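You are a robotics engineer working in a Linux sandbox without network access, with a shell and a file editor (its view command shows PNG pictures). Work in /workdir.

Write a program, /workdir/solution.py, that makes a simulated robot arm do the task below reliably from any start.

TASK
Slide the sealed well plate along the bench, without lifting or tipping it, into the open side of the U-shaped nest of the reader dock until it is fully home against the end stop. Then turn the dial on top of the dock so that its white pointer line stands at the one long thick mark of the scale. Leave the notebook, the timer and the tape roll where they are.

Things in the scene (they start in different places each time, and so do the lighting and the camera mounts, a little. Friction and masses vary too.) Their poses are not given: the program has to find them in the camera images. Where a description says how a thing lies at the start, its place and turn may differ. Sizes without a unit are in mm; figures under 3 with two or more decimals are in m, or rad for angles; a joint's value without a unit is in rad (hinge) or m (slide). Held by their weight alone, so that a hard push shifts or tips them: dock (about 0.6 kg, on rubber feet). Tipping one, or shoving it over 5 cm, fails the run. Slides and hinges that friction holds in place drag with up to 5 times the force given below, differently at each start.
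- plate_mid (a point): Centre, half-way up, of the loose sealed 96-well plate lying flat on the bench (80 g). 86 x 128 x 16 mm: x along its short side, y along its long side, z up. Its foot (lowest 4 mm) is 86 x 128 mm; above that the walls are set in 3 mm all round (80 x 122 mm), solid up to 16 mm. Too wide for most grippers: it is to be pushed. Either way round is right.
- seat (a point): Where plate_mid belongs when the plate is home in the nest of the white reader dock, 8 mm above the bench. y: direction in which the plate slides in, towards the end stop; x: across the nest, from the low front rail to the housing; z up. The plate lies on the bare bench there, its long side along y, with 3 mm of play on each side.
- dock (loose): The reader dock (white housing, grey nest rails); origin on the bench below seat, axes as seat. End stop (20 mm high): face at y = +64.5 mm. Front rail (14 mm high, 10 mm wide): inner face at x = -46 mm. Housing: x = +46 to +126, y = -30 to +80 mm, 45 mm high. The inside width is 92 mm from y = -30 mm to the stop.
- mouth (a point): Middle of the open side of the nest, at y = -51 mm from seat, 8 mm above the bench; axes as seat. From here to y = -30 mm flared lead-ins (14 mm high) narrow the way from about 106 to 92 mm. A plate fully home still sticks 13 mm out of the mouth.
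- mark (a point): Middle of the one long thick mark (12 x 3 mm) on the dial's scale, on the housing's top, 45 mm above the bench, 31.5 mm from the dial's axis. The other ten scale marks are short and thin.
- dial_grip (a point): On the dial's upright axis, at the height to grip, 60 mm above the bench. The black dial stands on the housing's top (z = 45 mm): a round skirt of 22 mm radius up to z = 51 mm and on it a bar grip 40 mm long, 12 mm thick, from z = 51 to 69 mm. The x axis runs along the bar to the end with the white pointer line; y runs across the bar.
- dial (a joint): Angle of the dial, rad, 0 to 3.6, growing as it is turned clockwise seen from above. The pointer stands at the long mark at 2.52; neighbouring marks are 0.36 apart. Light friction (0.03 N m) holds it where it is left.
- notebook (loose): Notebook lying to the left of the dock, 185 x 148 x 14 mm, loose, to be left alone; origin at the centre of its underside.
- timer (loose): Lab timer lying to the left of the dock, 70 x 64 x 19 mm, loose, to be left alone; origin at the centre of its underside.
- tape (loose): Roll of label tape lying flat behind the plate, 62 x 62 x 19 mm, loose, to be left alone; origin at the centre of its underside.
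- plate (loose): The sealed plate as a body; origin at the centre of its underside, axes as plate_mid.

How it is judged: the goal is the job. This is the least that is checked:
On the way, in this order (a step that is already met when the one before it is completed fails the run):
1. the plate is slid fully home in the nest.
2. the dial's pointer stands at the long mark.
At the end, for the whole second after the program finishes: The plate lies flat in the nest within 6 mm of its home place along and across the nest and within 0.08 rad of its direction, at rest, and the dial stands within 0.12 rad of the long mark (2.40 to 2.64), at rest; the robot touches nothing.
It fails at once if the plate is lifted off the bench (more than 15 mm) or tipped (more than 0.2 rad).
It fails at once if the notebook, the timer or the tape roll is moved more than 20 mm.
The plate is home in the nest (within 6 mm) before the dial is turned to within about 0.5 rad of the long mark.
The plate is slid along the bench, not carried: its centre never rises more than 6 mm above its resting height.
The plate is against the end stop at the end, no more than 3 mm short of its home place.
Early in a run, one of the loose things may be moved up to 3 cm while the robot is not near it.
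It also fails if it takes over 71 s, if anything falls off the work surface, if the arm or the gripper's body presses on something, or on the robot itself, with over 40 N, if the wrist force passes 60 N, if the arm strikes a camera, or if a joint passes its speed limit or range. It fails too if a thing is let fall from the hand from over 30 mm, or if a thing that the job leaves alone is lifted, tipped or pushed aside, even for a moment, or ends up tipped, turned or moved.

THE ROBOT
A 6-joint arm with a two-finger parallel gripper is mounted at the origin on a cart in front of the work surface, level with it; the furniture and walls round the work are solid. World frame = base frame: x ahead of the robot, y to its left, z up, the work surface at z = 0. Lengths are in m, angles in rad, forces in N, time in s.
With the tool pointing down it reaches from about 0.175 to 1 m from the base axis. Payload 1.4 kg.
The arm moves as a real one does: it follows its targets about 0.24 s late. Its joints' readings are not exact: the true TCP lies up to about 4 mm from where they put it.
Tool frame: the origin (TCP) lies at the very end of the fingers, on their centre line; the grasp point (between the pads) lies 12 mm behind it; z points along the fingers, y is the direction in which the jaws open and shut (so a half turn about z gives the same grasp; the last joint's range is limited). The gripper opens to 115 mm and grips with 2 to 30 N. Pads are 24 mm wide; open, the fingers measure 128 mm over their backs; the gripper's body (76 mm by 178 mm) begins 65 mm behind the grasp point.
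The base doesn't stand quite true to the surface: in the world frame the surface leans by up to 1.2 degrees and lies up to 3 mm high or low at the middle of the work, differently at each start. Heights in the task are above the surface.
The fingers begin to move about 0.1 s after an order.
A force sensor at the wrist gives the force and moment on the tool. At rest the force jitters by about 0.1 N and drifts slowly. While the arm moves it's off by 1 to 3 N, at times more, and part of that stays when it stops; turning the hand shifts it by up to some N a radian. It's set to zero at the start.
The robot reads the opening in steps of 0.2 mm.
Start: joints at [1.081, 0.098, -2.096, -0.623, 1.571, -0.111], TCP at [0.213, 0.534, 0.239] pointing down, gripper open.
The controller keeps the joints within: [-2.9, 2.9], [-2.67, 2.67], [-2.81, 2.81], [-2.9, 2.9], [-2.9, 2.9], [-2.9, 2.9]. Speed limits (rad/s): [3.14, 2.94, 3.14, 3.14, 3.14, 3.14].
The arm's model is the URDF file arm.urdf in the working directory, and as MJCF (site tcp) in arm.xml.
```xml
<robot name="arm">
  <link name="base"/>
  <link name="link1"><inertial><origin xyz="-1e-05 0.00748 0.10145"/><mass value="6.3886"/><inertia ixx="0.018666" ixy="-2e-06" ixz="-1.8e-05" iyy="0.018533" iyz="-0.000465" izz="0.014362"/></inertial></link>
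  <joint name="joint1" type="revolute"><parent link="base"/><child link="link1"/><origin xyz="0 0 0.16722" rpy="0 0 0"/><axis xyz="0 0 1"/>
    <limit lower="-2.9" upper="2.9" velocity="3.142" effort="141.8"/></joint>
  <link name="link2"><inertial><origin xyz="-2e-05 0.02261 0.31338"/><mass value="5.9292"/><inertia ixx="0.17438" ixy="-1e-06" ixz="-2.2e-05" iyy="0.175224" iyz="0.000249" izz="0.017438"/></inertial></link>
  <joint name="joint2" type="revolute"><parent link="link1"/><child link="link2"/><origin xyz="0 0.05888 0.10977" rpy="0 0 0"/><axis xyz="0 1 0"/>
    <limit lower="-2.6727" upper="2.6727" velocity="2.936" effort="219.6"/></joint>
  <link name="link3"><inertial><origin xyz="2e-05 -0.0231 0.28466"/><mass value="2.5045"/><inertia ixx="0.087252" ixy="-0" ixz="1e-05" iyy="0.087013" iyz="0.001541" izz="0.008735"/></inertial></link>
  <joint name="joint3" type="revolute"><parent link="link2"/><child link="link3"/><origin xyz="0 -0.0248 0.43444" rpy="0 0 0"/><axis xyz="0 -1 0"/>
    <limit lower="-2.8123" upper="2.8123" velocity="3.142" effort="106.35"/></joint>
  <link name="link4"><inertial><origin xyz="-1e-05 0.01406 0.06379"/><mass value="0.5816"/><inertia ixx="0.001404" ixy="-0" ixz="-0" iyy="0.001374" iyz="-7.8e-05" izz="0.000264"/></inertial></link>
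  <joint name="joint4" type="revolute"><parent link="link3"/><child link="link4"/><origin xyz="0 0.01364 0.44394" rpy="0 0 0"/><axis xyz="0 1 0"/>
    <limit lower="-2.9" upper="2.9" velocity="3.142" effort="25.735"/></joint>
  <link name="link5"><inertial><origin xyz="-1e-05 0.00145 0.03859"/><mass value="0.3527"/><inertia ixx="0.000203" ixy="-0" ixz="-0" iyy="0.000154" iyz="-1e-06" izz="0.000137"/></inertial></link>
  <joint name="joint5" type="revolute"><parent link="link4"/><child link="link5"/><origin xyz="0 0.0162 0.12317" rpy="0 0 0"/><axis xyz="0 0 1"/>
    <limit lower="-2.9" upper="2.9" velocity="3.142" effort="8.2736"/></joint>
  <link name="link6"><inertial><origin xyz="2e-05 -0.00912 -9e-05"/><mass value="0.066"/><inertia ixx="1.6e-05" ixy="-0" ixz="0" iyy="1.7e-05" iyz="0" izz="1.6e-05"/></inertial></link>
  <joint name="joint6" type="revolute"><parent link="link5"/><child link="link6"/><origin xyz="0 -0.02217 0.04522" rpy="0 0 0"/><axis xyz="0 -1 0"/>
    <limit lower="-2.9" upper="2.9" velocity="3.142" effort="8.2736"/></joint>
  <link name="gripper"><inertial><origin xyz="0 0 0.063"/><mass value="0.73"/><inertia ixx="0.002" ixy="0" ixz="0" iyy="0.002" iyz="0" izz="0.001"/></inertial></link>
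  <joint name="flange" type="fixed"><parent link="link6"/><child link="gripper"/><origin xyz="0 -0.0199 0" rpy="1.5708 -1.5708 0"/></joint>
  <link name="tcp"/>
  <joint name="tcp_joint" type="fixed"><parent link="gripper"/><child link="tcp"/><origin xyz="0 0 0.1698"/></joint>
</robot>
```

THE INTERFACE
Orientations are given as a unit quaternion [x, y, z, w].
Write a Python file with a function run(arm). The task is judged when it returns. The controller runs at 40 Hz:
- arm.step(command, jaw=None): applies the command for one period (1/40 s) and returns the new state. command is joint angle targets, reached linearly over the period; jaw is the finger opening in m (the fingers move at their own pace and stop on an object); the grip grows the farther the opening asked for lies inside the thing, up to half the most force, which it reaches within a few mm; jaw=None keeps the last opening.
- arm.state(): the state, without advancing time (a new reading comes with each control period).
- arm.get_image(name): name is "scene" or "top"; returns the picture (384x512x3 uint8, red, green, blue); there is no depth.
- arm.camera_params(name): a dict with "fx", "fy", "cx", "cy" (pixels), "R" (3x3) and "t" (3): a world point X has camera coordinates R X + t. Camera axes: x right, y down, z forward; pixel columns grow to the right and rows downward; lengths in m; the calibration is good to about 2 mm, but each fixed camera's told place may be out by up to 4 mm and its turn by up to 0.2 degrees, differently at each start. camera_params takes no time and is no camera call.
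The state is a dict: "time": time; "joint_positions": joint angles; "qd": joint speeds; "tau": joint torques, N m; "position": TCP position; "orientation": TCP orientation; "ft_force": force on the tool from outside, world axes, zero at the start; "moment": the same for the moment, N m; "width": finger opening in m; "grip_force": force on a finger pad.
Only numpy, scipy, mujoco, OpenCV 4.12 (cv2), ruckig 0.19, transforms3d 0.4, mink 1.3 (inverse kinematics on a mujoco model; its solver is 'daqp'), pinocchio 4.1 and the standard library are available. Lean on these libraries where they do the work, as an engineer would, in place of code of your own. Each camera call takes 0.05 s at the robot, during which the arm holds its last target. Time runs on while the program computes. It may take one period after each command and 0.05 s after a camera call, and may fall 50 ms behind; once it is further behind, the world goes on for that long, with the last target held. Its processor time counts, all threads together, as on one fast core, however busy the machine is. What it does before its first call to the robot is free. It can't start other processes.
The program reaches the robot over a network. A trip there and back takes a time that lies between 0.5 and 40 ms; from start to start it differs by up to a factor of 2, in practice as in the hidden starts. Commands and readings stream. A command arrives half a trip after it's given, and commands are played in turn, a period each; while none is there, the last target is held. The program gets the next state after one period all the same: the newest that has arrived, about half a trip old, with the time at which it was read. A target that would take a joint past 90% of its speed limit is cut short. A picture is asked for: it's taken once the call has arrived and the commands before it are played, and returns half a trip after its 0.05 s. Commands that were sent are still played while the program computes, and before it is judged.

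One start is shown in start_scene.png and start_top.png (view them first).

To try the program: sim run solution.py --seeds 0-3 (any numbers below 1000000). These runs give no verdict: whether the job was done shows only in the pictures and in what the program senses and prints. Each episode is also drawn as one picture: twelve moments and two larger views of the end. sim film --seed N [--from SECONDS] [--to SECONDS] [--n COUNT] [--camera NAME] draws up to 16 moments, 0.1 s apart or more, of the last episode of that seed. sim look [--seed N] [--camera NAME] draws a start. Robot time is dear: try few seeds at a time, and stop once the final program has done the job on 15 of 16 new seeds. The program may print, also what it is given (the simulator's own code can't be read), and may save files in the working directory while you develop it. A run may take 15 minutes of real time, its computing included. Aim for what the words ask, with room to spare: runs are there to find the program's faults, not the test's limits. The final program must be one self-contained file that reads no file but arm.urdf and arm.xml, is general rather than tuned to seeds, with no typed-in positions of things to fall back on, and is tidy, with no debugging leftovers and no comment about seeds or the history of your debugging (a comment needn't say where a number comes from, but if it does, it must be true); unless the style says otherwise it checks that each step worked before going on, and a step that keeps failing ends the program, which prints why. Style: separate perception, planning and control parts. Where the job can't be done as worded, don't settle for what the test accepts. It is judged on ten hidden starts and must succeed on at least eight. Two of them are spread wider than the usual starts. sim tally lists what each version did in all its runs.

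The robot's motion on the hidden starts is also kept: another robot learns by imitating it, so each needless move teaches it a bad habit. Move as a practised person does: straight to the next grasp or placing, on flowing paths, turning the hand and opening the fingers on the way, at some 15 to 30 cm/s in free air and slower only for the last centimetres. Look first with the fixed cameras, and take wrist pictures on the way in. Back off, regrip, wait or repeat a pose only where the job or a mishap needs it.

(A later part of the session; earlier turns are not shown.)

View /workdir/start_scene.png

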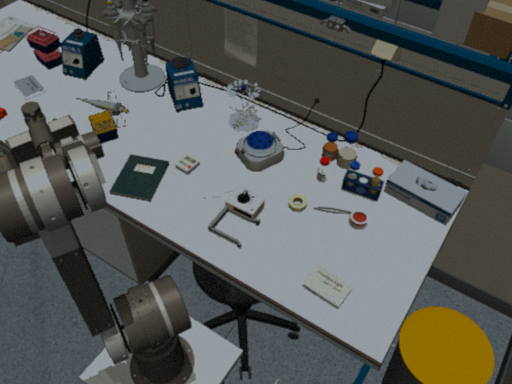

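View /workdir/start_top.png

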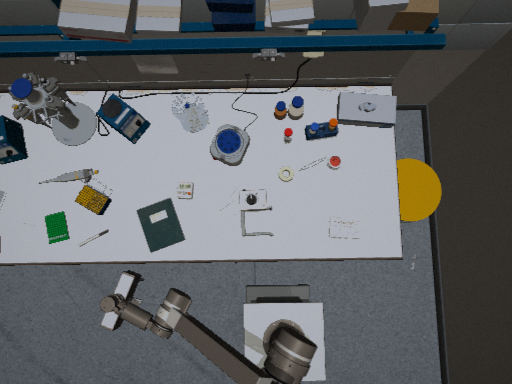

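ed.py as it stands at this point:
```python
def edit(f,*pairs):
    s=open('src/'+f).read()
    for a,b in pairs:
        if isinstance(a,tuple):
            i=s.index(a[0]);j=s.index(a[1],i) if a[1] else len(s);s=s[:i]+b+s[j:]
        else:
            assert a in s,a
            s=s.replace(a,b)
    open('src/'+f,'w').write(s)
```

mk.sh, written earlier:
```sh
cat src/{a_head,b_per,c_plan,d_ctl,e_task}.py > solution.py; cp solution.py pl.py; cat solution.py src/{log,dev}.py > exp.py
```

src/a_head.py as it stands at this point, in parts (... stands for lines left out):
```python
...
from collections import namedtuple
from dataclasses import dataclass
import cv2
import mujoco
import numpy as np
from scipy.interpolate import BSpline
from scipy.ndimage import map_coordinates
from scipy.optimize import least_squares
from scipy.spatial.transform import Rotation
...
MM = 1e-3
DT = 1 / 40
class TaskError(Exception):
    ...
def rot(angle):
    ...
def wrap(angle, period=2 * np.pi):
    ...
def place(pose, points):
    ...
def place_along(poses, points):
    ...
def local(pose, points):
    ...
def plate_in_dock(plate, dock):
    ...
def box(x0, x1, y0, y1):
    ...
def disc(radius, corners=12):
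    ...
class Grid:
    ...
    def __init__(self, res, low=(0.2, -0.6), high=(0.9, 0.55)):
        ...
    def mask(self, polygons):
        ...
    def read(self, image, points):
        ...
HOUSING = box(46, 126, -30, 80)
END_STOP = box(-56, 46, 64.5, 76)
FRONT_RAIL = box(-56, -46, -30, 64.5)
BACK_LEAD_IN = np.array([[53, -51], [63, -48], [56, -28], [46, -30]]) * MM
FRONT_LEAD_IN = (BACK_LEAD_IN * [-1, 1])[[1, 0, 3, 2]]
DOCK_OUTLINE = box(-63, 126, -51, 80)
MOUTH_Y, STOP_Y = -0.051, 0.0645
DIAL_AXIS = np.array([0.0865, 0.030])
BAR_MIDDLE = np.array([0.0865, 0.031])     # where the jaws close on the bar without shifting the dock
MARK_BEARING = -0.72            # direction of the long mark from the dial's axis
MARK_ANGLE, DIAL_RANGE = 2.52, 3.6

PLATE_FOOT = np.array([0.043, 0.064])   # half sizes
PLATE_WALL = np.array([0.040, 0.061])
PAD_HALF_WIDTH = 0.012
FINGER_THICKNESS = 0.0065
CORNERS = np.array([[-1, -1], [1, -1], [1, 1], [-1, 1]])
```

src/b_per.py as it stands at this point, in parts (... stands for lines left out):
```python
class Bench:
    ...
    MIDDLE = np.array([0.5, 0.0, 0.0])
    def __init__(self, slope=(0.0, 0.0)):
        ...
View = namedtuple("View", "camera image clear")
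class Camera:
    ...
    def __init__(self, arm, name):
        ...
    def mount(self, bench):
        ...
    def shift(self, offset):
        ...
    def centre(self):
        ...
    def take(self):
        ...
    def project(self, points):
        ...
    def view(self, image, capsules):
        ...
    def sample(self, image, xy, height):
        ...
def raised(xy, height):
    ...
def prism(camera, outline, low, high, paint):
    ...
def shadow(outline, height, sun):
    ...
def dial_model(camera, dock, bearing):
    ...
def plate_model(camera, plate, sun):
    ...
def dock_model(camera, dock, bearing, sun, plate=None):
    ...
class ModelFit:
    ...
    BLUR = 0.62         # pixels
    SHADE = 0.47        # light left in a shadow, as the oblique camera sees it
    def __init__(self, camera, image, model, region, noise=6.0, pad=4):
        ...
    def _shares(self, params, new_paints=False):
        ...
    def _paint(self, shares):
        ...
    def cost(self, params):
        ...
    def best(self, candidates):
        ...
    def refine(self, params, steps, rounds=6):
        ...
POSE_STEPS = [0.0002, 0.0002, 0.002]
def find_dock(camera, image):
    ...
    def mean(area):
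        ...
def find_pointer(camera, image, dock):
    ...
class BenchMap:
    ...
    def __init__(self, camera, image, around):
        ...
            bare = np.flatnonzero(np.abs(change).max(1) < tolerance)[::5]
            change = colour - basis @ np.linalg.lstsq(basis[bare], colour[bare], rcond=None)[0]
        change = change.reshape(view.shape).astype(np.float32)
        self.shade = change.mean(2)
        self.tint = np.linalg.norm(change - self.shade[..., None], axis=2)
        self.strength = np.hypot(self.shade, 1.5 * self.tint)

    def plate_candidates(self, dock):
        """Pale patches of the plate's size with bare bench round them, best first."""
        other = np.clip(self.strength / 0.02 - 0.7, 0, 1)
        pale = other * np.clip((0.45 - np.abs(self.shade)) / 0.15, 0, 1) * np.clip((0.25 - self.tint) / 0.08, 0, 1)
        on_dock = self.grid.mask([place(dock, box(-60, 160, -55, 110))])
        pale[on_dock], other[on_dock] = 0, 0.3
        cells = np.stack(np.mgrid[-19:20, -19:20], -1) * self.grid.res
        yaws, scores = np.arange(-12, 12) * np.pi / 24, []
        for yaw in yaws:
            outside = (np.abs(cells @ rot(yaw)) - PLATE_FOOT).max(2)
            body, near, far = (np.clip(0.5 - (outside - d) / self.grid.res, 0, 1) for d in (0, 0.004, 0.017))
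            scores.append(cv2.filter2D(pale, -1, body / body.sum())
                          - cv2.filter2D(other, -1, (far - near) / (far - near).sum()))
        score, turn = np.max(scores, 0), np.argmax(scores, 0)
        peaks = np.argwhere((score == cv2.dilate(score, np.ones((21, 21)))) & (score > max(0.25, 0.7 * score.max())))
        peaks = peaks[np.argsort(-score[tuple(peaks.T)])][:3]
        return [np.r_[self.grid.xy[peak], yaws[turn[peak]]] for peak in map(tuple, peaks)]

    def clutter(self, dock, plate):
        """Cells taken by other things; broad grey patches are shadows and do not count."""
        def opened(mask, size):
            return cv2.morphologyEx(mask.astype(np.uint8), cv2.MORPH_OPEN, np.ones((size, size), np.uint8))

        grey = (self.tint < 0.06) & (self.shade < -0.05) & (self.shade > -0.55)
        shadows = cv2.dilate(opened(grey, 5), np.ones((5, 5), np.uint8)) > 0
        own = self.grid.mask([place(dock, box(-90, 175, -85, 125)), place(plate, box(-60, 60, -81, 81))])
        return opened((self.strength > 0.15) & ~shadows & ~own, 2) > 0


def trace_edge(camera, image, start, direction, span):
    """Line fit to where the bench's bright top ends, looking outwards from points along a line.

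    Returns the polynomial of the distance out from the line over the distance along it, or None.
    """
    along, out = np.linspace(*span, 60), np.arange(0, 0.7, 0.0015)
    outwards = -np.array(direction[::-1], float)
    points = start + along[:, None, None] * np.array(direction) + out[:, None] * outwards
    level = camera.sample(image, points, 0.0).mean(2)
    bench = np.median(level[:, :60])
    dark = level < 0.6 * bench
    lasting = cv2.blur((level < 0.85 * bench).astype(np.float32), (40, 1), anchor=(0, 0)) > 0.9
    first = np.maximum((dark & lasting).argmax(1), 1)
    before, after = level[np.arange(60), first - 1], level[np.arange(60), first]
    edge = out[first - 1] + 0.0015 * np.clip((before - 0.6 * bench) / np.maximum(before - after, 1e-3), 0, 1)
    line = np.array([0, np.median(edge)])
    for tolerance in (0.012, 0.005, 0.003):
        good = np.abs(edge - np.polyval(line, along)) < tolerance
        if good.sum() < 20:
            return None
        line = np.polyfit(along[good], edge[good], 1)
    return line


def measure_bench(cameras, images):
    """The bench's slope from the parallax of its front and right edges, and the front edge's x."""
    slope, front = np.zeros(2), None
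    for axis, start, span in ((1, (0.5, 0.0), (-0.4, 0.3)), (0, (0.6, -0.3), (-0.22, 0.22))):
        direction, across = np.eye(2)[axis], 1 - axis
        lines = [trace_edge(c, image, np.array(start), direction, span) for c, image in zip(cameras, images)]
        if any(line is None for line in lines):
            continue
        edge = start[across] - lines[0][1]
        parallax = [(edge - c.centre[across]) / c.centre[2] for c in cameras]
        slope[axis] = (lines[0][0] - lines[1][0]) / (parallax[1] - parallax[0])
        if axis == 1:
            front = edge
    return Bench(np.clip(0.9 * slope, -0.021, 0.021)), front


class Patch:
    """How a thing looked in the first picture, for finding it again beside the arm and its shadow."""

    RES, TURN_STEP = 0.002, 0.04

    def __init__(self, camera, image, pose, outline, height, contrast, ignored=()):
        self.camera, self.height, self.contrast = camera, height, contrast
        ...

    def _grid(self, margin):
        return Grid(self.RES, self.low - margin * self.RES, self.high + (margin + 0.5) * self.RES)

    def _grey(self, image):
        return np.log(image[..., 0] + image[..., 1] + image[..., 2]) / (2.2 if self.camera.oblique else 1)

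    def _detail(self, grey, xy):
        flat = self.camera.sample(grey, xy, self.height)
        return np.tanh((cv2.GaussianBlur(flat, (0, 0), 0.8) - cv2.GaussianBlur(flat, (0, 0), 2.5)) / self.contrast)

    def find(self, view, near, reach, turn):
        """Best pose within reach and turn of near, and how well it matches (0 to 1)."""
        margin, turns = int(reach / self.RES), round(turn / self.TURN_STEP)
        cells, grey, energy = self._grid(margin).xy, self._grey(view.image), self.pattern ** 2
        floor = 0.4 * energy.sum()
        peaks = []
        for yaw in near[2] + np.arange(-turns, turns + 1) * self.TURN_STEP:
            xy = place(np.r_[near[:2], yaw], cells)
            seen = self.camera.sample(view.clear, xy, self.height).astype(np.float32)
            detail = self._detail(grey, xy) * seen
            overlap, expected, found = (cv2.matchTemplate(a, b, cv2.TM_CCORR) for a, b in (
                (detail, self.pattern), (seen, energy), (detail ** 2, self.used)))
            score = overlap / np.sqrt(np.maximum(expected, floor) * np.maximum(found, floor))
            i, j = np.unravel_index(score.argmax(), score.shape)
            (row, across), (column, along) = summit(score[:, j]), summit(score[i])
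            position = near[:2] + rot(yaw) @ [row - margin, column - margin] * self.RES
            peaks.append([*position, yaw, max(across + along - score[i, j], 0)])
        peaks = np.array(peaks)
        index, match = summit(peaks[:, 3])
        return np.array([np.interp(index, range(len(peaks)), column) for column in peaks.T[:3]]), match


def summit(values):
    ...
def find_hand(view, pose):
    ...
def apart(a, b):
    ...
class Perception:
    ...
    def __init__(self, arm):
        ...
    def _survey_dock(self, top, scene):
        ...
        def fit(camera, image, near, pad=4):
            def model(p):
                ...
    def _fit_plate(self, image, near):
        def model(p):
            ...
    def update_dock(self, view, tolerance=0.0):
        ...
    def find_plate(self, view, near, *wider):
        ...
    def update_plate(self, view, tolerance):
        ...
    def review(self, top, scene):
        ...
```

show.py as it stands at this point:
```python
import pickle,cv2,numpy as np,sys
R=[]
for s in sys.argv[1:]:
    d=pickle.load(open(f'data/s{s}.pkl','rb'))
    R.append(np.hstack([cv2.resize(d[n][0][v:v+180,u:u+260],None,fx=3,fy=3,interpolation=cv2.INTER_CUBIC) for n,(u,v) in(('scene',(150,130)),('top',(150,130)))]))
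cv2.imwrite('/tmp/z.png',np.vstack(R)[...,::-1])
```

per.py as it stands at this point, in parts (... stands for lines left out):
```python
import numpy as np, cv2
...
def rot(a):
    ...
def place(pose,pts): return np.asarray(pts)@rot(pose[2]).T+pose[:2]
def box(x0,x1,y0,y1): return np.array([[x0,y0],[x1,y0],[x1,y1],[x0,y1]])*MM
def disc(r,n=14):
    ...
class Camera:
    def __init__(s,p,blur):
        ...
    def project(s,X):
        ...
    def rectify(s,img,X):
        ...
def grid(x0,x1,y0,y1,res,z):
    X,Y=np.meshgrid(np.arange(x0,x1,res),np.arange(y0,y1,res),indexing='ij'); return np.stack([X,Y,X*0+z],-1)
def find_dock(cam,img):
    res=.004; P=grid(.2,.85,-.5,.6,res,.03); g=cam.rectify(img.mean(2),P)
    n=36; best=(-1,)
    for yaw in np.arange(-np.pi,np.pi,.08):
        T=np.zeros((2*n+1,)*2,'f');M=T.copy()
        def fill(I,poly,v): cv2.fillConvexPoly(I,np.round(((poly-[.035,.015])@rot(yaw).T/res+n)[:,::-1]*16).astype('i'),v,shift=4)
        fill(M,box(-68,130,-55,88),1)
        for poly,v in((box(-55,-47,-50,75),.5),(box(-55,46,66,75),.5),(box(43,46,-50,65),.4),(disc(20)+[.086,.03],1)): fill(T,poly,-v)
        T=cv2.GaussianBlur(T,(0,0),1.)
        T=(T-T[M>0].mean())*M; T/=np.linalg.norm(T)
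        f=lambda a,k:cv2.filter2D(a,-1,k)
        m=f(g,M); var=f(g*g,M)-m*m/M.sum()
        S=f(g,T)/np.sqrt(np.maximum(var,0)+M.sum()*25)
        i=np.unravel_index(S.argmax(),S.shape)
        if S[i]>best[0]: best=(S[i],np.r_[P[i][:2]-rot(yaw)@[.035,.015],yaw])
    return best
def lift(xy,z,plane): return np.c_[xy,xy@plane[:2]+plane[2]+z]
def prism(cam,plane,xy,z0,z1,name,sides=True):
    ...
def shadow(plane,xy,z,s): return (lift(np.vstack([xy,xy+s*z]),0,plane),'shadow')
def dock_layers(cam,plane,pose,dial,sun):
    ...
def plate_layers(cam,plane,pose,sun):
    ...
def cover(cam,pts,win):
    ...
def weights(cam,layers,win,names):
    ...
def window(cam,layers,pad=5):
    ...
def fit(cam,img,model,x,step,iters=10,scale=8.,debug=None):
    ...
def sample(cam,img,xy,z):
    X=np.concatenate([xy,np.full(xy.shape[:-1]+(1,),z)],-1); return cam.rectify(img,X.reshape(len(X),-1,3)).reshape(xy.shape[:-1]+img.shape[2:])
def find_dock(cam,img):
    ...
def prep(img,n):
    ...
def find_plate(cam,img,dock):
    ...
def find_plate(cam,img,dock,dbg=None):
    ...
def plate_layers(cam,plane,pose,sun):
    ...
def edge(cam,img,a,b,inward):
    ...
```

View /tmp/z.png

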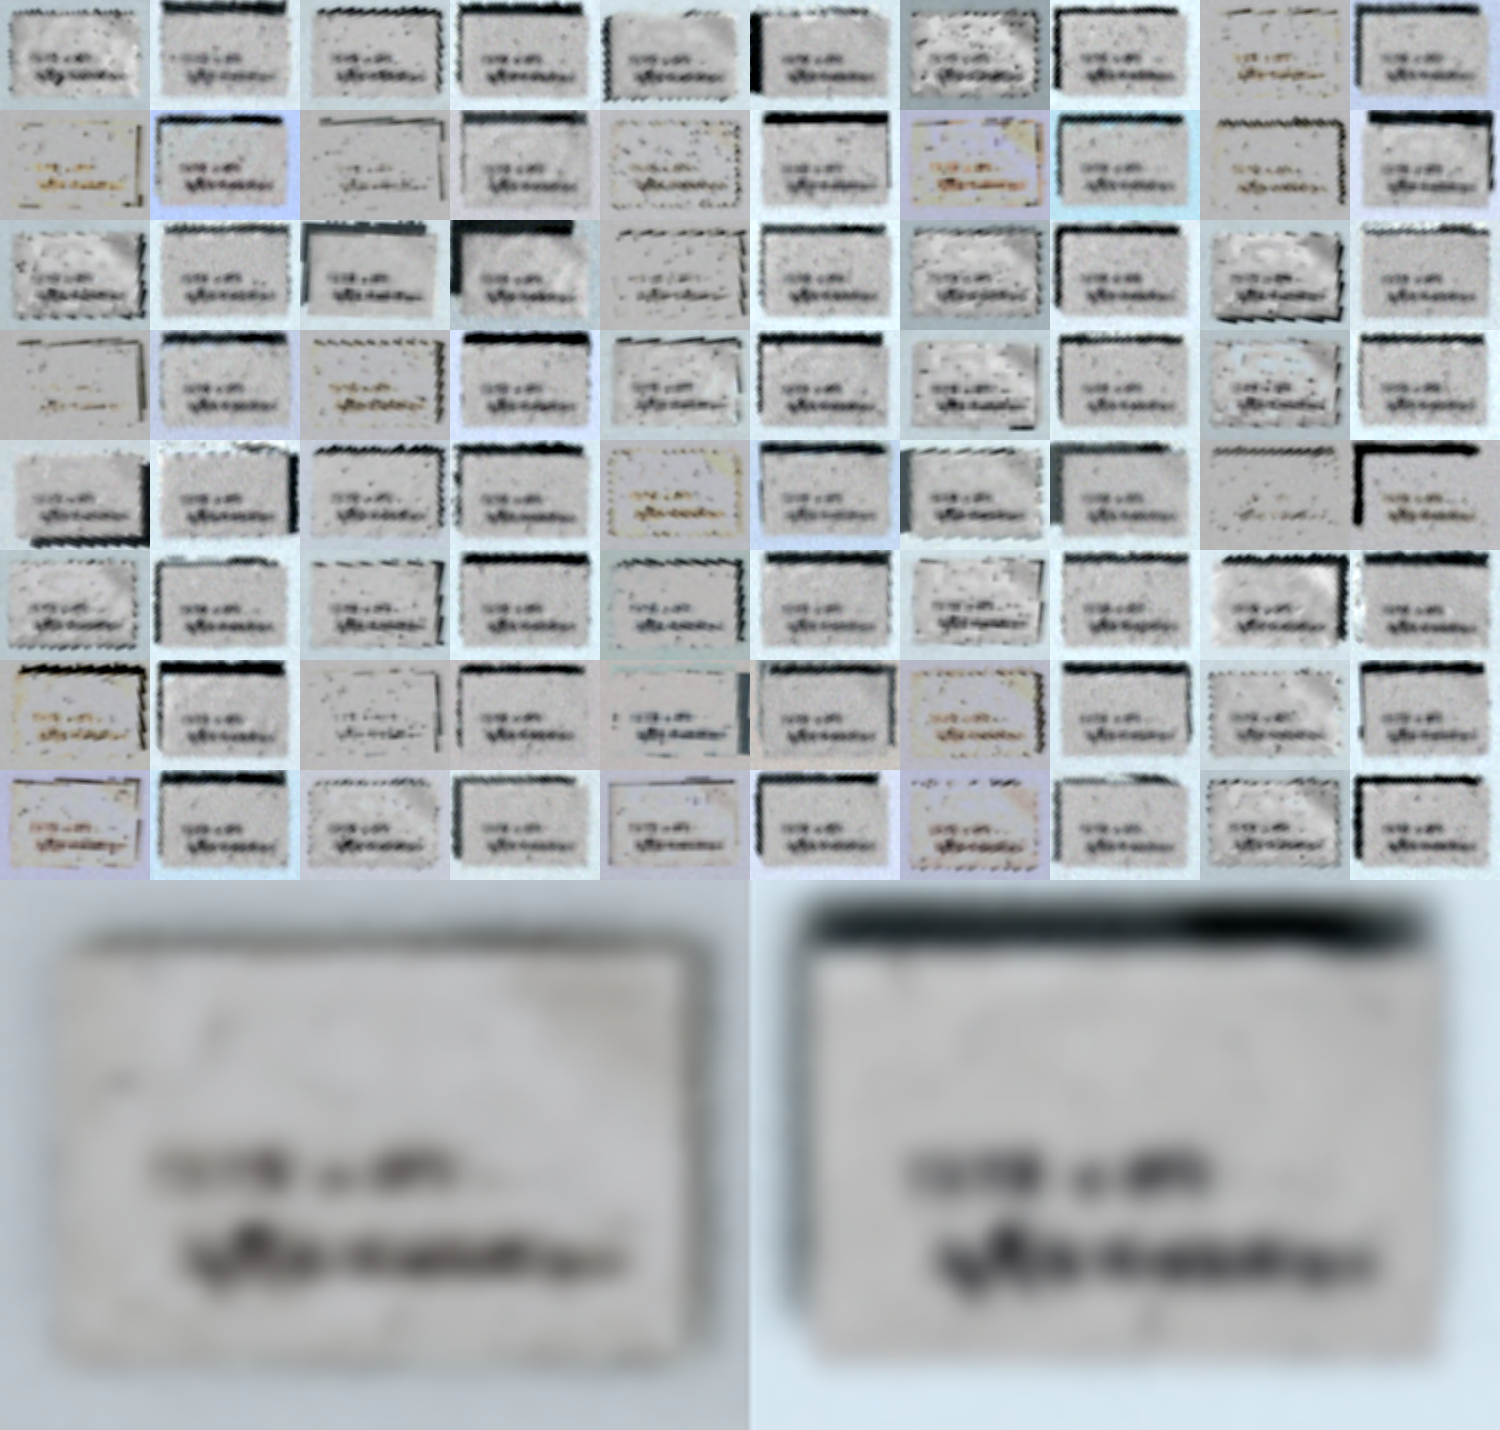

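```bash
cd /workdir && cat > t16.py <<'E'
from pl import *
import pickle,time
ref,T=pickle.load(open('ref.pkl','rb'))
T=np.array(T)[:,1].mean(-1);T=T/np.median(T[:,30:80,30:120],(1,2),keepdims=True);M=1-np.median(T,0)
g=Grid(0.001,(-.055,-.075),(.055,.075))
S=np.array([[3,-43,3,-30],[3,-26,3,-18],[5,-9,5,-5],[3,1,3,16],[21,-35,21,-14],[17,-25,19,-25],[21,-6,21,30],[22,30,22,48]],float)
def dist(p,s):
    a,b=s[:2],s[2:];t=np.clip((p-a)@(b-a)/((b-a)@(b-a)),0,1);return np.linalg.norm(p-a-t[...,None]*(b-a),axis=-1)
p=g.xy[20:95,20:132]*1e3;m=M[20:95,20:132]
def f(x):
    s=x[:-1].reshape(-1,5);return (np.max([k[4]*np.exp(-.5*(dist(p,k[:4])/x[-1])**2) for k in s],0)-m).ravel()
r=least_squares(f,np.r_[np.c_[S,np.full(len(S),.3)].ravel(),3]);print(r.x[:-1].reshape(-1,5).round(2),r.x[-1],np.std(r.fun),m.std())
E
python t16.py
```

```text
[[  3.83 -38.63   3.34 -27.88   0.14]
 [  3.36 -24.11   3.65 -20.68   0.21]
 [  4.82  -7.33   4.68  -6.31   0.13]
 [  3.65   2.82   2.77  11.65   0.21]
 [ 22.18 -33.19  20.74 -12.48   0.23]
 [ 17.26 -23.14  19.17 -24.56   0.29]
 [ 20.78  -2.55  21.    30.4    0.22]
 [ 21.82  34.29  21.84  44.58   0.18]] 3.5568224487928624 0.013148295798510404 0.064485386
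```

```bash
cd /workdir && cp -r src src_old && cat > e1.py <<'E'
from ed import edit
edit('a_head.py',("PAD_HALF_WIDTH = 0.012","""WRITING = np.array([                    # the pen strokes on the plate's seal, from end to end
    [3.5, -39, 3.5, -20], [4.7, -7, 4.7, -6], [3.3, 3, 3.3, 12],
    [22, -33, 21, -12], [17, -24, 19, -24], [21, -3, 21, 30], [22, 34, 22, 44]]).reshape(-1, 2, 2) * MM
SEAL = box(-36, 38, -56, 58)
PAD_HALF_WIDTH = 0.012"""))
edit('b_per.py',
(("    def plate_candidates","    def clutter"),""),
("def trace_edge",'''def ink(points):
    """How dark the writing makes the plate's seal at points in the plate's frame (0 to 1)."""
    start, stroke = WRITING[:, 0], WRITING[:, 1] - WRITING[:, 0]
    offset = points[..., None, :] - start
    share = np.clip((offset * stroke).sum(-1) / (stroke ** 2).sum(-1), 0, 1)
    distance = np.linalg.norm(offset - share[..., None] * stroke, axis=-1).min(-1)
    return np.exp(-0.5 * (distance / 0.0035) ** 2).astype(np.float32)


def plate_candidates(camera, image):
    """Rough poses at which the picture looks most like the writing on the plate, shadows or not."""
    def thin_lines(flat):
        return cv2.GaussianBlur(cv2.morphologyEx(flat, cv2.MORPH_BLACKHAT, np.ones((4, 4), np.uint8)), (0, 0), 0.6)

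    grid = Grid(0.004)
    lines = thin_lines(camera.sample(np.log(image.sum(2)) / 2.2, grid.xy, 0.016))
    cells = np.stack(np.mgrid[-16:17, -16:17], -1) * grid.res
    yaws, scores = np.arange(-20, 20) * np.pi / 20, []
    for yaw in yaws:
        seal = (np.abs(cells @ rot(yaw)) < SEAL[2]).all(2).astype(np.float32)
        pattern = thin_lines(-ink(cells @ rot(yaw)))
        pattern = seal * (pattern - pattern[seal > 0].mean())
        energy = cv2.filter2D(lines ** 2, -1, seal) + 0.02 ** 2 * seal.sum()
        scores.append(cv2.filter2D(lines, -1, pattern) / np.sqrt(energy * (pattern ** 2).sum()))
    score, turn = np.max(scores, 0), np.argmax(scores, 0)
    peaks = np.argwhere((score == cv2.dilate(score, np.ones((15, 15)))) & (score >= 0.7 * score.max()))
    peaks = peaks[np.argsort(-score[tuple(peaks.T)])][:4]
    if DEBUG: print(score[tuple(peaks.T)].round(2),end=' ')
    return [np.r_[grid.xy[peak], yaws[turn[peak]]] for peak in map(tuple, peaks)]

DEBUG=0
def trace_edge'''),
(('    """How a thing looked in the first',"    def _grid"),'''    """What a flat part of a thing looks like, for finding it even beside the arm and in shadows."""

    RES, TURN_STEP = 0.002, 0.04

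    def __init__(self, camera, outline, height, contrast, ignored=()):
        self.camera, self.height, self.contrast = camera, height, contrast
        self.low, self.high = outline[0], outline[2]
        self.used = (~self._grid(0).mask(ignored)).astype(np.float32)
        self.pattern = None

    def drawn(self, grey):
        """Takes the pattern from a function that gives the grey level at points in the thing's frame."""
        self.pattern = self._detail(grey(self._grid(8).xy))[8:-8, 8:-8] * self.used
        return self

    def copied(self, image, pose):
        """Takes the pattern from a picture that shows the thing at a pose."""
        return self.drawn(lambda xy: self.camera.sample(self._grey(image), place(pose, xy), self.height))

'''),
("""    def _detail(self, grey, xy):
        flat = self.camera.sample(grey, xy, self.height)
""","    def _detail(self, flat):\n"),
("self._detail(grey, xy) * seen","self._detail(self.camera.sample(grey, xy, self.height)) * seen"),
)
E
python e1.py; bash mk.sh; cat > t17.py <<'E'
import pl
from pl import *
import pickle,time
pl.DEBUG=1
ref,_=pickle.load(open('ref.pkl','rb'))
class A:
    def __init__(s,d): s.d=d
    def get_image(s,n): return s.d[n][0]
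    def camera_params(s,n): return s.d[n+'_p']
E=[]
for s in range(60):
    d=pickle.load(open(f'data/s{s}.pkl','rb'));a=A(d);P=Perception.__new__(Perception)
    P.top,P.scene=Camera(a,'top'),Camera(a,'scene');top,scene=P.top.take(),P.scene.take()
    b,_=measure_bench((P.top,P.scene),(top,scene));P.top.mount(b);P.scene.mount(b)
    if s!=25:P._survey_dock(top,scene)
    print(s,end=' ');t=time.time();C=plate_candidates(P.scene,scene);t1=time.time()-t
    pa=Patch(P.scene,SEAL,.016,.04).drawn(lambda xy:-.2*ink(xy));v=P.scene.view(scene,[])
    F=[pa.find(v,c,.012,.16) for c in C];p,m=max(F,key=lambda f:f[1])
    e=np.r_[local(ref[s]['plate'],p[:2]),wrap(p[2]-ref[s]['plate'][2])]*1e3 if s in ref else p
    if s in ref:E.append(e)
    print([round(float(f[1]),2) for f in F],e.round(2),round(t1,2))
print(np.median(E,0),np.std(E,0))
E
OMP_NUM_THREADS=1 python t17.py
```

```text
0 [0.71 0.58 0.58 0.58] [0.75, 0.53, 0.45, 0.45] [ 0.01 -0.3  -0.98] 1.55
1 [0.72 0.63 0.62 0.61] [0.79, 0.44, 0.45, 0.55] [  0.59  -0.11 -10.4 ] 1.42
2 [0.71 0.63 0.61 0.6 ] [0.84, 0.47, 0.44, 0.56] [ 0.26  0.96 -4.34] 1.38
3 [0.69 0.61 0.61 0.61] [0.75, 0.47, 0.59, 0.67] [-0.73 -0.65 -3.25] 1.39
4 [0.73 0.6  0.6  0.58] [0.78, 0.47, 0.48, 0.42] [-0.67  0.23 -6.43] 1.41
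5 [0.7  0.62 0.62 0.59] [0.8, 0.46, 0.45, 0.46] [-1.02 -1.7  -1.57] 1.36
6 [0.68 0.6  0.59 0.58] [0.8, 0.51, 0.42, 0.37] [ 0.26  2.25 -5.74] 1.35
7 [0.64 0.61 0.6  0.59] [0.72, 0.6, 0.63, 0.48] [-0.28 -0.12 11.41] 1.4
8 [0.63 0.62 0.6  0.58] [0.79, 0.47, 0.0, 0.5] [-0.78  0.14 -6.19] 1.36
9 [0.71 0.62 0.61 0.6 ] [0.75, 0.47, 0.43, 0.52] [ 0.51  0.04 -8.02] 1.38
10 [0.66 0.59 0.59 0.59] [0.82, 0.42, 0.49, 0.46] [-0.57 -0.55  5.2 ] 1.76
11 [0.69 0.6  0.6  0.58] [0.79, 0.43, 0.57, 0.64] [  0.65   0.08 -16.55] 1.33
12 [0.66 0.61 0.59 0.59] [0.78, 0.46, 0.41, 0.48] [-0.37  2.62  1.72] 1.35
13 [0.68 0.62 0.6  0.6 ] [0.76, 0.45, 0.5, 0.52] [-0.4  -0.16 -6.32] 1.35
14 [0.72 0.64 0.58 0.58] [0.84, 0.38, 0.39, 0.51] [0.15 0.31 1.08] 1.35
15 [0.65 0.62 0.61 0.61] [0.82, 0.49, 0.5, 0.56] [-0.24  1.54  5.26] 1.34
16 [0.74 0.63 0.61 0.6 ] [0.78, 0.66, 0.57, 0.46] [-0.02 -0.03  0.11] 1.35
17 [0.74 0.6  0.59 0.59] [0.77, 0.46, 0.39, 0.57] [ 0.05  0.2  -2.93] 1.33
18 [0.66 0.61 0.6  0.6 ] [0.79, 0.54, 0.47, 0.37] [-0.5   0.4   3.16] 1.34
19 [0.7  0.64 0.61 0.58] [0.77, 0.39, 0.45, 0.46] [-0.87 -0.44 -5.2 ] 1.34
20 [0.68 0.68 0.63 0.59] [0.84, 0.54, 0.67, 0.41] [ 0.15 -0.77 11.74] 1.36
21 [0.71 0.61 0.61 0.6 ] [0.8, 0.46, 0.46, 0.52] [ 0.92  0.22 -8.67] 1.35
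22 [0.7  0.61 0.59 0.58] [0.77, 0.64, 0.47, 0.49] [-0.86  0.37 -2.87] 1.37
23 [0.72 0.61 0.59 0.58] [0.8, 0.58, 0.63, 0.4] [-0.35  1.1  -1.01] 1.35
24 [0.72 0.63 0.6  0.6 ] [0.76, 0.65, 0.45, 0.37] [ -0.31   1.41 -11.14] 1.37
25 [0.67 0.62 0.6  0.59] [0.71, 0.58, 0.16, 0.49] [ 0.5  -0.31 -0.04] 1.37
26 [0.68 0.62 0.62 0.61] [0.82, 0.46, 0.62, 0.57] [ 0.41 -0.96 -0.92] 1.35
27 [0.71 0.61 0.6  0.59] [0.8, 0.47, 0.66, 0.44] [-0.07  0.43  2.13] 1.36
28 [0.69 0.6  0.6  0.6 ] [0.78, 0.62, 0.45, 0.43] [-0.01  0.25 -2.36] 1.36
29 [0.69 0.6  0.6  0.59] [0.8, 0.42, 0.3, 0.45] [-0.2   1.72 -0.15] 1.36
30 [0.7  0.67 0.61 0.6 ] [0.61, 0.82, 0.44, 0.42] [  1.47   1.11 -13.98] 1.36
31 [0.68 0.59 0.59 0.58] [0.75, 0.43, 0.45, 0.57] [  0.61   0.6  -10.33] 1.37
32 [0.66 0.65 0.62 0.61] [0.49, 0.81, 0.52, 0.45] [-1.04 -0.51  1.52] 1.34
33 [0.7  0.6  0.58 0.56] [0.82, 0.46, 0.46, 0.32] [ 0.   -0.04 13.58] 1.32
34 [0.66 0.6  0.6  0.59] [0.75, 0.46, 0.47, 0.34] [-0.64 -1.25  9.86] 1.33
35 [0.69 0.61 0.61 0.61] [0.77, 0.48, 0.45, 0.63] [-0.75  0.58  7.85] 1.33
36 [0.72 0.64 0.61 0.6 ] [0.81, 0.45, 0.6, 0.45] [ 0.85  0.38 -1.46] 1.34
37 [0.69 0.61 0.59 0.58] [0.82, 0.68, 0.46, 0.45] [-0.49  0.35 -5.57] 1.33
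38 [0.72 0.62 0.61 0.61] [0.8, 0.01, 0.47, 0.52] [-0.47  0.56  1.88] 1.32
39 [0.65 0.6  0.59 0.59] [0.83, 0.5, 0.53, 0.49] [  0.26  -0.54 -14.65] 1.33
40 [0.67 0.62 0.62 0.61] [0.79, 0.47, 0.45, 0.68] [-0.32  1.34 -3.92] 1.37
41 [0.68 0.64 0.61 0.6 ] [0.76, 0.43, 0.44, 0.63] [-0.11 -0.27  2.23] 1.35
42 [0.7  0.61 0.6  0.59] [0.75, 0.45, 0.45, 0.47] [ 0.15  0.44 -6.22] 1.35
43 [0.72 0.61 0.58 0.58] [0.81, 0.42, 0.47, 0.54] [ 0.01 -0.16 -0.67] 1.36
44 [0.67 0.63 0.62 0.61] [0.83, 0.58, 0.47, 0.56] [ 0.97 -0.28  0.29] 1.34
45 [0.71 0.63 0.6  0.58] [0.79, 0.51, 0.44, 0.0] [-0.03  1.21 -8.53] 1.33
46 [0.73 0.58 0.58 0.58] [0.78, 0.46, 0.39, 0.3] [-0.35  2.29 -0.42] 1.36
47 [0.7  0.61 0.59 0.59] [0.76, 0.46, 0.53, 0.41] [-0.69  1.08 -5.97] 1.36
48 [0.7  0.63 0.62 0.59] [0.79, 0.0, 0.46, 0.44] [  0.76   2.43 -10.38] 1.36
49 [0.71 0.6  0.59 0.59] [0.77, 0.49, 0.42, 0.31] [-0.6  -1.28  5.54] 1.36
50 [0.73 0.61 0.59 0.57] [0.78, 0.47, 0.65, 0.49] [-0.48  1.48  0.49] 1.35
51 [0.73 0.6  0.59 0.59] [0.81, 0.48, 0.48, 0.45] [0.06 0.16 0.92] 1.36
52 [0.72 0.61 0.59 0.58] [0.9, 0.43, 0.61, 0.47] [ 0.59 -0.18 -0.41] 1.38
53 [0.75 0.6  0.6  0.6 ] [0.78, 0.67, 0.4, 0.49] [-0.08 -1.32  4.49] 1.36
54 [0.67 0.62 0.61 0.59] [0.76, 0.6, 0.69, 0.49] [ 0.41 -0.11 -9.03] 1.35
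55 [0.64 0.59 0.58 0.58] [0.74, 0.38, 0.68, 0.4] [-0.32  0.63  2.9 ] 1.4
56 [0.78 0.62 0.6  0.6 ] [0.81, 0.47, 0.46, 0.44] [ 0.58 -0.23  0.03] 1.34
57 [0.7  0.62 0.61 0.61] [0.82, 0.57, 0.43, 0.55] [-0.69 -1.34  0.95] 1.36
58 [0.72 0.62 0.6  0.59] [0.85, 0.41, 0.35, 0.47] [-0.41  0.58 -4.05] 1.33
59 [0.7  0.62 0.62 0.6 ] [0.8, 0.0, 0.56, 0.46] [-0.1   0.69  4.47] 1.37
[-0.10670983  0.23448118 -1.01392692] [0.5391076  0.95110513 6.48424194]
```

```bash
cd /workdir && cat > t18.py <<'E'
from pl import *
import pickle,time,cProfile,pstats
class A:
    def __init__(s,d): s.d=d
    def get_image(s,n): return s.d[n][0]
    def camera_params(s,n): return s.d[n+'_p']
d=pickle.load(open(f'data/s1.pkl','rb'));a=A(d);c=Camera(a,'scene');im=c.take()
cProfile.run('plate_candidates(c,im)','/tmp/pr');pstats.Stats('/tmp/pr').sort_stats('tottime').print_stats(5)
x=np.random.rand(175,288).astype('f');k=np.random.rand(33,33).astype('f')
for n,f in(('f2',lambda:cv2.filter2D(x,-1,k)),('mt',lambda:cv2.matchTemplate(x,k,cv2.TM_CCORR))):
    t=time.time();[f() for _ in range(20)];print(n,(time.time()-t)/20)
E
OMP_NUM_THREADS=1 python t18.py
```

```text
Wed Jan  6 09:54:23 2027    /tmp/pr

         2546 function calls in 1.552 seconds

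   Ordered by: internal time
   List reduced from 99 to 5 due to restriction <5>

   ncalls  tottime  percall  cumtime  percall filename:lineno(function)
       80    1.401    0.018    1.401    0.018 {filter2D}
      323    0.050    0.000    0.050    0.000 {method 'reduce' of 'numpy.ufunc' objects}
        1    0.048    0.048    0.048    0.048 {method 'argmax' of 'numpy.ndarray' objects}
        1    0.013    0.013    1.551    1.551 /workdir/pl.py:408(plate_candidates)
       40    0.013    0.000    0.032    0.001 /workdir/pl.py:399(ink)


f2 0.016359782218933104
mt 0.0009997129440307618
```

```bash
cd /workdir && cat > e1.py <<'E'
from ed import edit
edit('b_per.py',
("def find_dock(",'''def correlate(image, kernel):
    padded = np.pad(image, len(kernel) // 2, mode="edge")
    return cv2.matchTemplate(padded, kernel.astype(np.float32), cv2.TM_CCORR)


def strongest(score, spacing, count):
    """Cells of the highest peaks of a score map, best first."""
    peaks = np.argwhere(score == cv2.dilate(score, np.ones((spacing, spacing))))
    return [tuple(peak) for peak in peaks[np.argsort(-score[tuple(peaks.T)])[:count]]]


def find_dock('''),
(("def plate_candidates","DEBUG=0"),'''def find_writing(camera, image):
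    """Rough plate pose: where the picture's thin lines are most like the writing on the seal."""
    def thin_lines(flat):
        return cv2.GaussianBlur(cv2.morphologyEx(flat, cv2.MORPH_BLACKHAT, np.ones((4, 4), np.uint8)), (0, 0), 0.6)

    grid = Grid(0.004)
    flat = camera.sample(np.log(image.sum(2)) / 2.2, grid.xy, 0.016)
    lines = thin_lines(flat)
    lines -= cv2.GaussianBlur(lines, (0, 0), 3)
    ground = cv2.morphologyEx(flat, cv2.MORPH_CLOSE, np.ones((4, 4), np.uint8))
    unevenness = (ground - cv2.GaussianBlur(ground, (0, 0), 2)) ** 2
    cells = np.stack(np.mgrid[-16:17, -16:17], -1) * grid.res
    yaws, scores = np.arange(-24, 24) * np.pi / 24, []
    for yaw in yaws:
        seal = (np.abs(cells @ rot(yaw)) < SEAL[2]-0.004).all(2)
        pattern = thin_lines(-ink(cells @ rot(yaw)))
        pattern = seal * (pattern - cv2.GaussianBlur(pattern, (0, 0), 3))
        energy = correlate(lines ** 2 + K * unevenness, seal) + (pattern ** 2).sum()
        scores.append(2 * correlate(lines, pattern) / energy)
    score = np.max(scores, 0)
    peaks = strongest(score, 15, 3)
    if DEBUG: print([round(float(score[p]),2) for p in peaks],end=' ')
    return [np.r_[grid.xy[peak], yaws[np.argmax([s[peak] for s in scores])]] for peak in peaks]

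K=1
'''),
("""(0 to 1).\"\"\"
    start""","""(log of the level).\"\"\"
    start"""),("return np.exp(-0.5 * (distance / 0.0035) ** 2).astype","return 0.22 * np.exp(-0.5 * (distance / 0.0035) ** 2).astype"),
)
E
python e1.py; bash mk.sh; sed -i 's/plate_candidates/find_writing/;s/-.2\*ink/-ink/' t17.py; OMP_NUM_THREADS=1 python t17.py
```

```text
0 [0.67, 0.5, 0.43] [0.74, 0.62, 0.6] [ 0.   -0.31 -0.67] 0.16
1 [0.72, 0.55, 0.53] [0.79, 0.68, 0.54] [  0.59  -0.12 -10.4 ] 0.17
2 [0.77, 0.6, 0.6] [0.84, 0.59, 0.72] [ 0.27  0.96 -4.61] 0.15
3 [0.7, 0.55, 0.49] [0.75, 0.69, 0.51] [-0.73 -0.65 -3.09] 0.15
4 [0.75, 0.57, 0.56] [0.78, 0.67, 0.68] [-0.68  0.23 -6.72] 0.15
5 [0.65, 0.58, 0.45] [0.8, 0.71, 0.55] [-1.02 -1.7  -1.49] 0.15
6 [0.68, 0.42, 0.41] [0.8, 0.52, 0.6] [ 0.26  2.25 -5.47] 0.15
7 [0.6, 0.55, 0.46] [0.72, 0.64, 0.45] [-0.28 -0.11 12.04] 0.15
8 [0.67, 0.55, 0.54] [0.79, 0.57, 0.63] [-0.77  0.15 -6.09] 0.16
9 [0.63, 0.5, 0.46] [0.74, 0.61, 0.56] [ 0.48  0.16 -7.75] 0.16
10 [0.7, 0.55, 0.47] [0.82, 0.69, 0.66] [-0.58 -0.43  2.96] 0.15
11 [0.61, 0.54, 0.39] [0.68, 0.79, 0.64] [  0.65   0.08 -16.52] 0.15
12 [0.66, 0.52, 0.47] [0.78, 0.61, 0.51] [-0.37  2.63  2.11] 0.15
13 [0.63, 0.5, 0.48] [0.76, 0.0, 0.69] [-0.36 -0.19 -6.19] 0.19
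14 [0.85, 0.55, 0.49] [0.84, 0.7, 0.53] [0.14 0.31 1.01] 0.15
15 [0.66, 0.43, 0.43] [0.82, 0.52, 0.0] [-0.24  1.56  4.84] 0.16
16 [0.59, 0.51, 0.49] [0.78, 0.68, 0.53] [ 0.02 -0.11  0.3 ] 0.15
17 [0.73, 0.52, 0.5] [0.77, 0.55, 0.68] [ 0.05  0.19 -2.7 ] 0.15
18 [0.69, 0.56, 0.51] [0.79, 0.57, 0.68] [-0.5   0.39  3.46] 0.15
19 [0.73, 0.47, 0.46] [0.77, 0.66, 0.41] [-0.87 -0.45 -5.16] 0.15
20 [0.76, 0.57, 0.49] [0.84, 0.61, 0.54] [ 0.15 -0.76 12.16] 0.15
21 [0.72, 0.56, 0.55] [0.8, 0.7, 0.54] [ 0.92  0.22 -8.81] 0.15
22 [0.69, 0.55, 0.44] [0.77, 0.68, 0.48] [-0.86  0.36 -2.56] 0.15
23 [0.72, 0.44, 0.44] [0.79, 0.58, 0.63] [-0.33  1.09 -1.98] 0.15
24 [0.62, 0.6, 0.39] [0.76, 0.63, 0.34] [ -0.3    1.41 -11.37] 0.15
25 [0.51, 0.51, 0.48] [0.48, 0.0, 0.71] [ 0.5  -0.31 -0.04] 0.16
26 [0.82, 0.61, 0.57] [0.82, 0.7, 0.65] [ 0.41 -0.96 -0.8 ] 0.15
27 [0.62, 0.51, 0.44] [0.8, 0.68, 0.48] [-0.08  0.41  2.69] 0.15
28 [0.73, 0.42, 0.41] [0.77, 0.0, 0.49] [-0.04  0.31 -1.24] 0.15
29 [0.73, 0.5, 0.45] [0.79, 0.61, 0.51] [-0.2   1.73 -0.22] 0.15
30 [0.68, 0.46, 0.42] [0.82, 0.66, 0.52] [  1.47   1.1  -13.76] 0.15
31 [0.68, 0.62, 0.58] [0.75, 0.66, 0.65] [  0.61   0.59 -10.44] 0.14
32 [0.66, 0.59, 0.49] [0.81, 0.7, 0.57] [-1.04 -0.52  1.5 ] 0.15
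33 [0.69, 0.52, 0.47] [0.82, 0.64, 0.55] [-0.   -0.03 13.64] 0.15
34 [0.67, 0.44, 0.43] [0.75, 0.52, 0.45] [-0.64 -1.25 10.04] 0.15
35 [0.65, 0.55, 0.4] [0.77, 0.67, 0.63] [-0.73  0.47  9.69] 0.15
36 [0.64, 0.51, 0.49] [0.81, 0.67, 0.49] [ 0.85  0.39 -1.51] 0.17
37 [0.83, 0.58, 0.57] [0.82, 0.69, 0.66] [-0.48  0.35 -5.95] 0.15
38 [0.69, 0.52, 0.47] [0.8, 0.7, 0.52] [-0.48  0.55  1.98] 0.15
39 [0.84, 0.64, 0.57] [0.83, 0.68, 0.68] [  0.25  -0.55 -14.31] 0.15
40 [0.64, 0.51, 0.49] [0.79, 0.7, 0.56] [-0.28  0.77 -3.35] 0.16
41 [0.66, 0.53, 0.51] [0.76, 0.7, 0.49] [-0.11 -0.27  2.21] 0.17
42 [0.65, 0.52, 0.5] [0.75, 0.66, 0.5] [ 0.14  0.44 -6.58] 0.16
43 [0.8, 0.57, 0.55] [0.81, 0.7, 0.58] [-0.   -0.17 -1.11] 0.16
44 [0.65, 0.48, 0.47] [0.83, 0.53, 0.45] [ 0.96 -0.28  0.4 ] 0.15
45 [0.6, 0.59, 0.59] [0.65, 0.71, 0.79] [-0.04  1.07 -7.37] 0.15
46 [0.79, 0.56, 0.52] [0.78, 0.59, 0.62] [-0.35  2.29 -0.32] 0.15
47 [0.65, 0.48, 0.45] [0.76, 0.63, 0.49] [-0.68  1.08 -5.89] 0.15
48 [0.63, 0.49, 0.47] [0.79, 0.61, 0.68] [  0.75   2.43 -10.27] 0.15
49 [0.69, 0.58, 0.55] [0.77, 0.62, 0.69] [-0.6  -1.28  5.33] 0.16
50 [0.73, 0.56, 0.47] [0.78, 0.73, 0.65] [-0.48  1.47  0.76] 0.15
51 [0.8, 0.56, 0.53] [0.81, 0.65, 0.7] [0.05 0.16 0.98] 0.15
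52 [0.83, 0.58, 0.56] [0.9, 0.73, 0.51] [ 0.59 -0.18 -0.4 ] 0.15
53 [0.71, 0.42, 0.37] [0.78, 0.0, 0.51] [-0.07 -1.33  4.86] 0.15
54 [0.68, 0.48, 0.47] [0.76, 0.52, 0.46] [ 0.41 -0.08 -9.56] 0.15
55 [0.7, 0.53, 0.44] [0.74, 0.67, 0.53] [-0.32  0.63  3.15] 0.16
56 [0.75, 0.46, 0.4] [0.81, 0.54, 0.43] [ 0.58 -0.23  0.03] 0.15
57 [0.8, 0.56, 0.54] [0.82, 0.7, 0.66] [-0.71 -1.33  1.15] 0.15
58 [0.82, 0.58, 0.54] [0.85, 0.7, 0.68] [-0.41  0.58 -3.78] 0.15
59 [0.66, 0.49, 0.46] [0.8, 0.38, 0.53] [-0.11  0.7   4.6 ] 0.15
[-0.10812709  0.22735558 -1.23900743] [0.53699165 0.93961675 6.54359049]
```

```bash
cd /workdir && sed -i 's/strongest(score, 15, 3)/strongest(score, 11, 6)/' src/b_per.py && bash mk.sh && python - <<'E'
s=open('t17.py').read()
s=s.replace("pl.DEBUG=1","").replace("    print([round","""    mo=lambda p:plate_model(P.scene,p,getattr(P,'sun',np.zeros(2)))
    print(sorted([(round(float(f[1]),2),round(float(ModelFit(P.scene,scene,mo,mo(f[0]),noise=4.).cost(f[0])),2),int(1e3*np.linalg.norm(f[0][:2]-p[:2]))) for f in F])[::-1][:4]);continue
    print([round""")
open('t19.py','w').write(s)
E
OMP_NUM_THREADS=1 python t19.py
```

```text
0 [(0.74, 0.37, 0), (0.68, 1.74, 31), (0.62, 1.77, 44), (0.6, 4.16, 508)]
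1 [(0.79, 0.48, 0), (0.68, 1.41, 43), (0.63, 1.88, 31), (0.63, 1.57, 73)]
2 [(0.84, 0.49, 0), (0.72, 1.72, 44), (0.59, 1.3, 65), (0.52, 1.32, 65)]
3 [(0.75, 0.57, 0), (0.72, 1.37, 73), (0.69, 1.61, 44), (0.68, 1.1, 88)]
4 [(0.78, 0.44, 0), (0.68, 0.84, 88), (0.67, 1.05, 43), (0.65, 1.06, 74)]
5 [(0.8, 0.62, 0), (0.71, 1.18, 44), (0.67, 1.45, 31), (0.55, 0.95, 86)]
6 [(0.8, 0.35, 0), (0.71, 0.75, 44), (0.65, 1.22, 31), (0.6, 1.35, 33)]
7 [(0.72, 0.48, 0), (0.64, 1.74, 31), (0.64, 1.4, 44), (0.47, 1.34, 66)]
8 [(0.79, 0.46, 0), (0.66, 1.15, 73), (0.63, 0.88, 87), (0.57, 0.88, 89)]
9 [(0.74, 0.51, 0), (0.67, 1.73, 44), (0.66, 2.15, 31), (0.61, 1.58, 53)]
10 [(0.82, 0.45, 0), (0.69, 1.07, 70), (0.66, 1.49, 31), (0.66, 1.15, 69)]
11 [(0.79, 0.74, 0), (0.68, 1.31, 44), (0.64, 4.45, 415), (0.55, 1.04, 62)]
12 [(0.78, 0.45, 0), (0.69, 1.5, 43), (0.68, 1.41, 73), (0.61, 1.09, 86)]
13 [(0.76, 0.49, 0), (0.69, 1.56, 44), (0.66, 1.17, 88), (0.44, 1.5, 65)]
14 [(0.84, 0.45, 0), (0.7, 1.22, 44), (0.67, 1.33, 31), (0.54, 1.25, 34)]
15 [(0.82, 0.42, 0), (0.69, 1.34, 44), (0.69, 1.34, 32), (0.52, 0.71, 840)]
16 [(0.78, 0.43, 0), (0.68, 1.28, 44), (0.65, 1.89, 31), (0.54, 1.44, 628)]
17 [(0.77, 0.49, 0), (0.68, 1.37, 43), (0.55, 1.05, 88), (0.52, 1.46, 676)]
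18 [(0.79, 0.45, 0), (0.68, 1.25, 44), (0.67, 1.19, 67), (0.61, 1.48, 32)]
19 [(0.77, 0.53, 0), (0.66, 1.34, 44), (0.66, 1.28, 72), (0.62, 1.8, 32)]
20 [(0.84, 0.57, 0), (0.71, 1.77, 44), (0.65, 1.57, 31), (0.61, 0.22, 556)]
21 [(0.8, 0.51, 0), (0.7, 1.45, 44), (0.68, 1.76, 32), (0.54, 1.15, 87)]
22 [(0.77, 0.46, 0), (0.68, 1.06, 44), (0.63, 1.55, 31), (0.62, 1.53, 33)]
23 [(0.79, 0.43, 0), (0.63, 1.88, 68), (0.58, 1.84, 83), (0.51, 1.87, 34)]
24 [(0.76, 0.54, 0), (0.66, 0.84, 89), (0.63, 1.11, 44), (0.54, 0.9, 94)]
25 [(0.71, 2.34, 0), (0.48, 1.03, 61), (0.48, 0.26, 544), (0.43, 2.27, 635)]
26 [(0.82, 0.48, 0), (0.7, 1.0, 87), (0.69, 1.52, 43), (0.65, 1.29, 65)]
27 [(0.8, 0.34, 0), (0.68, 1.32, 44), (0.65, 1.73, 31), (0.48, 1.58, 65)]
28 [(0.77, 0.44, 0), (0.66, 1.55, 44), (0.64, 2.11, 31), (0.49, 1.6, 55)]
29 [(0.79, 0.38, 0), (0.63, 1.76, 31), (0.61, 1.93, 44), (0.54, 1.8, 56)]
30 [(0.82, 0.64, 0), (0.69, 1.4, 43), (0.66, 0.57, 648), (0.64, 1.89, 31)]
31 [(0.75, 0.47, 0), (0.67, 1.3, 44), (0.66, 0.37, 501), (0.65, 0.37, 552)]
32 [(0.81, 0.53, 0), (0.7, 0.57, 44), (0.66, 0.98, 32), (0.57, 0.51, 87)]
33 [(0.82, 0.46, 0), (0.7, 1.03, 31), (0.68, 0.86, 44), (0.64, 0.82, 88)]
34 [(0.75, 0.46, 0), (0.66, 1.19, 44), (0.65, 1.52, 31), (0.59, 1.0, 86)]
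35 [(0.77, 0.51, 0), (0.67, 1.8, 44), (0.63, 1.45, 74), (0.62, 1.94, 31)]
36 [(0.81, 0.38, 0), (0.67, 1.23, 44), (0.63, 1.69, 31), (0.54, 1.0, 87)]
37 [(0.82, 0.39, 0), (0.69, 1.21, 66), (0.69, 1.03, 89), (0.66, 1.88, 44)]
38 [(0.8, 0.46, 0), (0.7, 1.35, 44), (0.61, 1.8, 32), (0.55, 1.38, 33)]
39 [(0.83, 0.39, 0), (0.68, 1.56, 44), (0.68, 0.85, 88), (0.55, 1.09, 67)]
40 [(0.79, 0.47, 0), (0.7, 1.51, 44), (0.56, 1.57, 411), (0.56, 1.14, 92)]
41 [(0.76, 0.46, 0), (0.7, 1.44, 44), (0.49, 1.48, 31), (0.49, 1.38, 64)]
42 [(0.75, 0.56, 0), (0.66, 0.97, 44), (0.63, 2.23, 87), (0.5, 0.9, 90)]
43 [(0.81, 0.39, 0), (0.7, 1.34, 44), (0.62, 1.41, 32), (0.58, 1.65, 85)]
44 [(0.83, 0.78, 0), (0.56, 2.39, 398), (0.53, 1.68, 418), (0.52, 1.59, 574)]
45 [(0.79, 0.67, 0), (0.71, 1.45, 44), (0.65, 1.17, 411), (0.62, 1.08, 62)]
46 [(0.78, 0.42, 0), (0.63, 1.64, 31), (0.62, 1.23, 72), (0.62, 0.27, 408)]
47 [(0.76, 0.48, 0), (0.63, 2.17, 44), (0.62, 2.5, 31), (0.49, 1.94, 62)]
48 [(0.79, 0.49, 0), (0.68, 1.44, 44), (0.61, 1.3, 88), (0.6, 1.29, 86)]
49 [(0.77, 0.53, 0), (0.69, 1.51, 44), (0.66, 1.89, 31), (0.62, 0.32, 375)]
50 [(0.78, 0.52, 0), (0.73, 1.42, 44), (0.65, 1.29, 89), (0.55, 1.39, 92)]
51 [(0.81, 0.5, 0), (0.7, 1.13, 44), (0.65, 0.86, 86), (0.63, 1.03, 67)]
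52 [(0.9, 0.49, 0), (0.73, 1.81, 44), (0.59, 1.58, 90), (0.54, 1.72, 63)]
53 [(0.78, 0.44, 0), (0.66, 1.41, 44), (0.63, 1.8, 31), (0.51, 2.05, 41)]
54 [(0.76, 0.48, 0), (0.69, 1.18, 89), (0.67, 1.52, 67), (0.52, 0.51, 426)]
55 [(0.74, 0.53, 0), (0.67, 1.27, 44), (0.64, 1.61, 31), (0.53, 1.33, 56)]
56 [(0.81, 0.95, 0), (0.67, 2.04, 44), (0.65, 2.45, 32), (0.54, 2.6, 301)]
57 [(0.82, 0.48, 0), (0.7, 1.48, 44), (0.66, 1.46, 71), (0.64, 1.62, 31)]
58 [(0.85, 0.42, 0), (0.7, 1.32, 44), (0.69, 1.43, 31), (0.68, 2.0, 67)]
59 [(0.8, 0.46, 0), (0.66, 2.35, 31), (0.65, 1.87, 44), (0.65, 1.45, 72)]
[-0.10812709  0.22735558 -1.23900743] [0.53699165 0.93961675 6.54359049]
```

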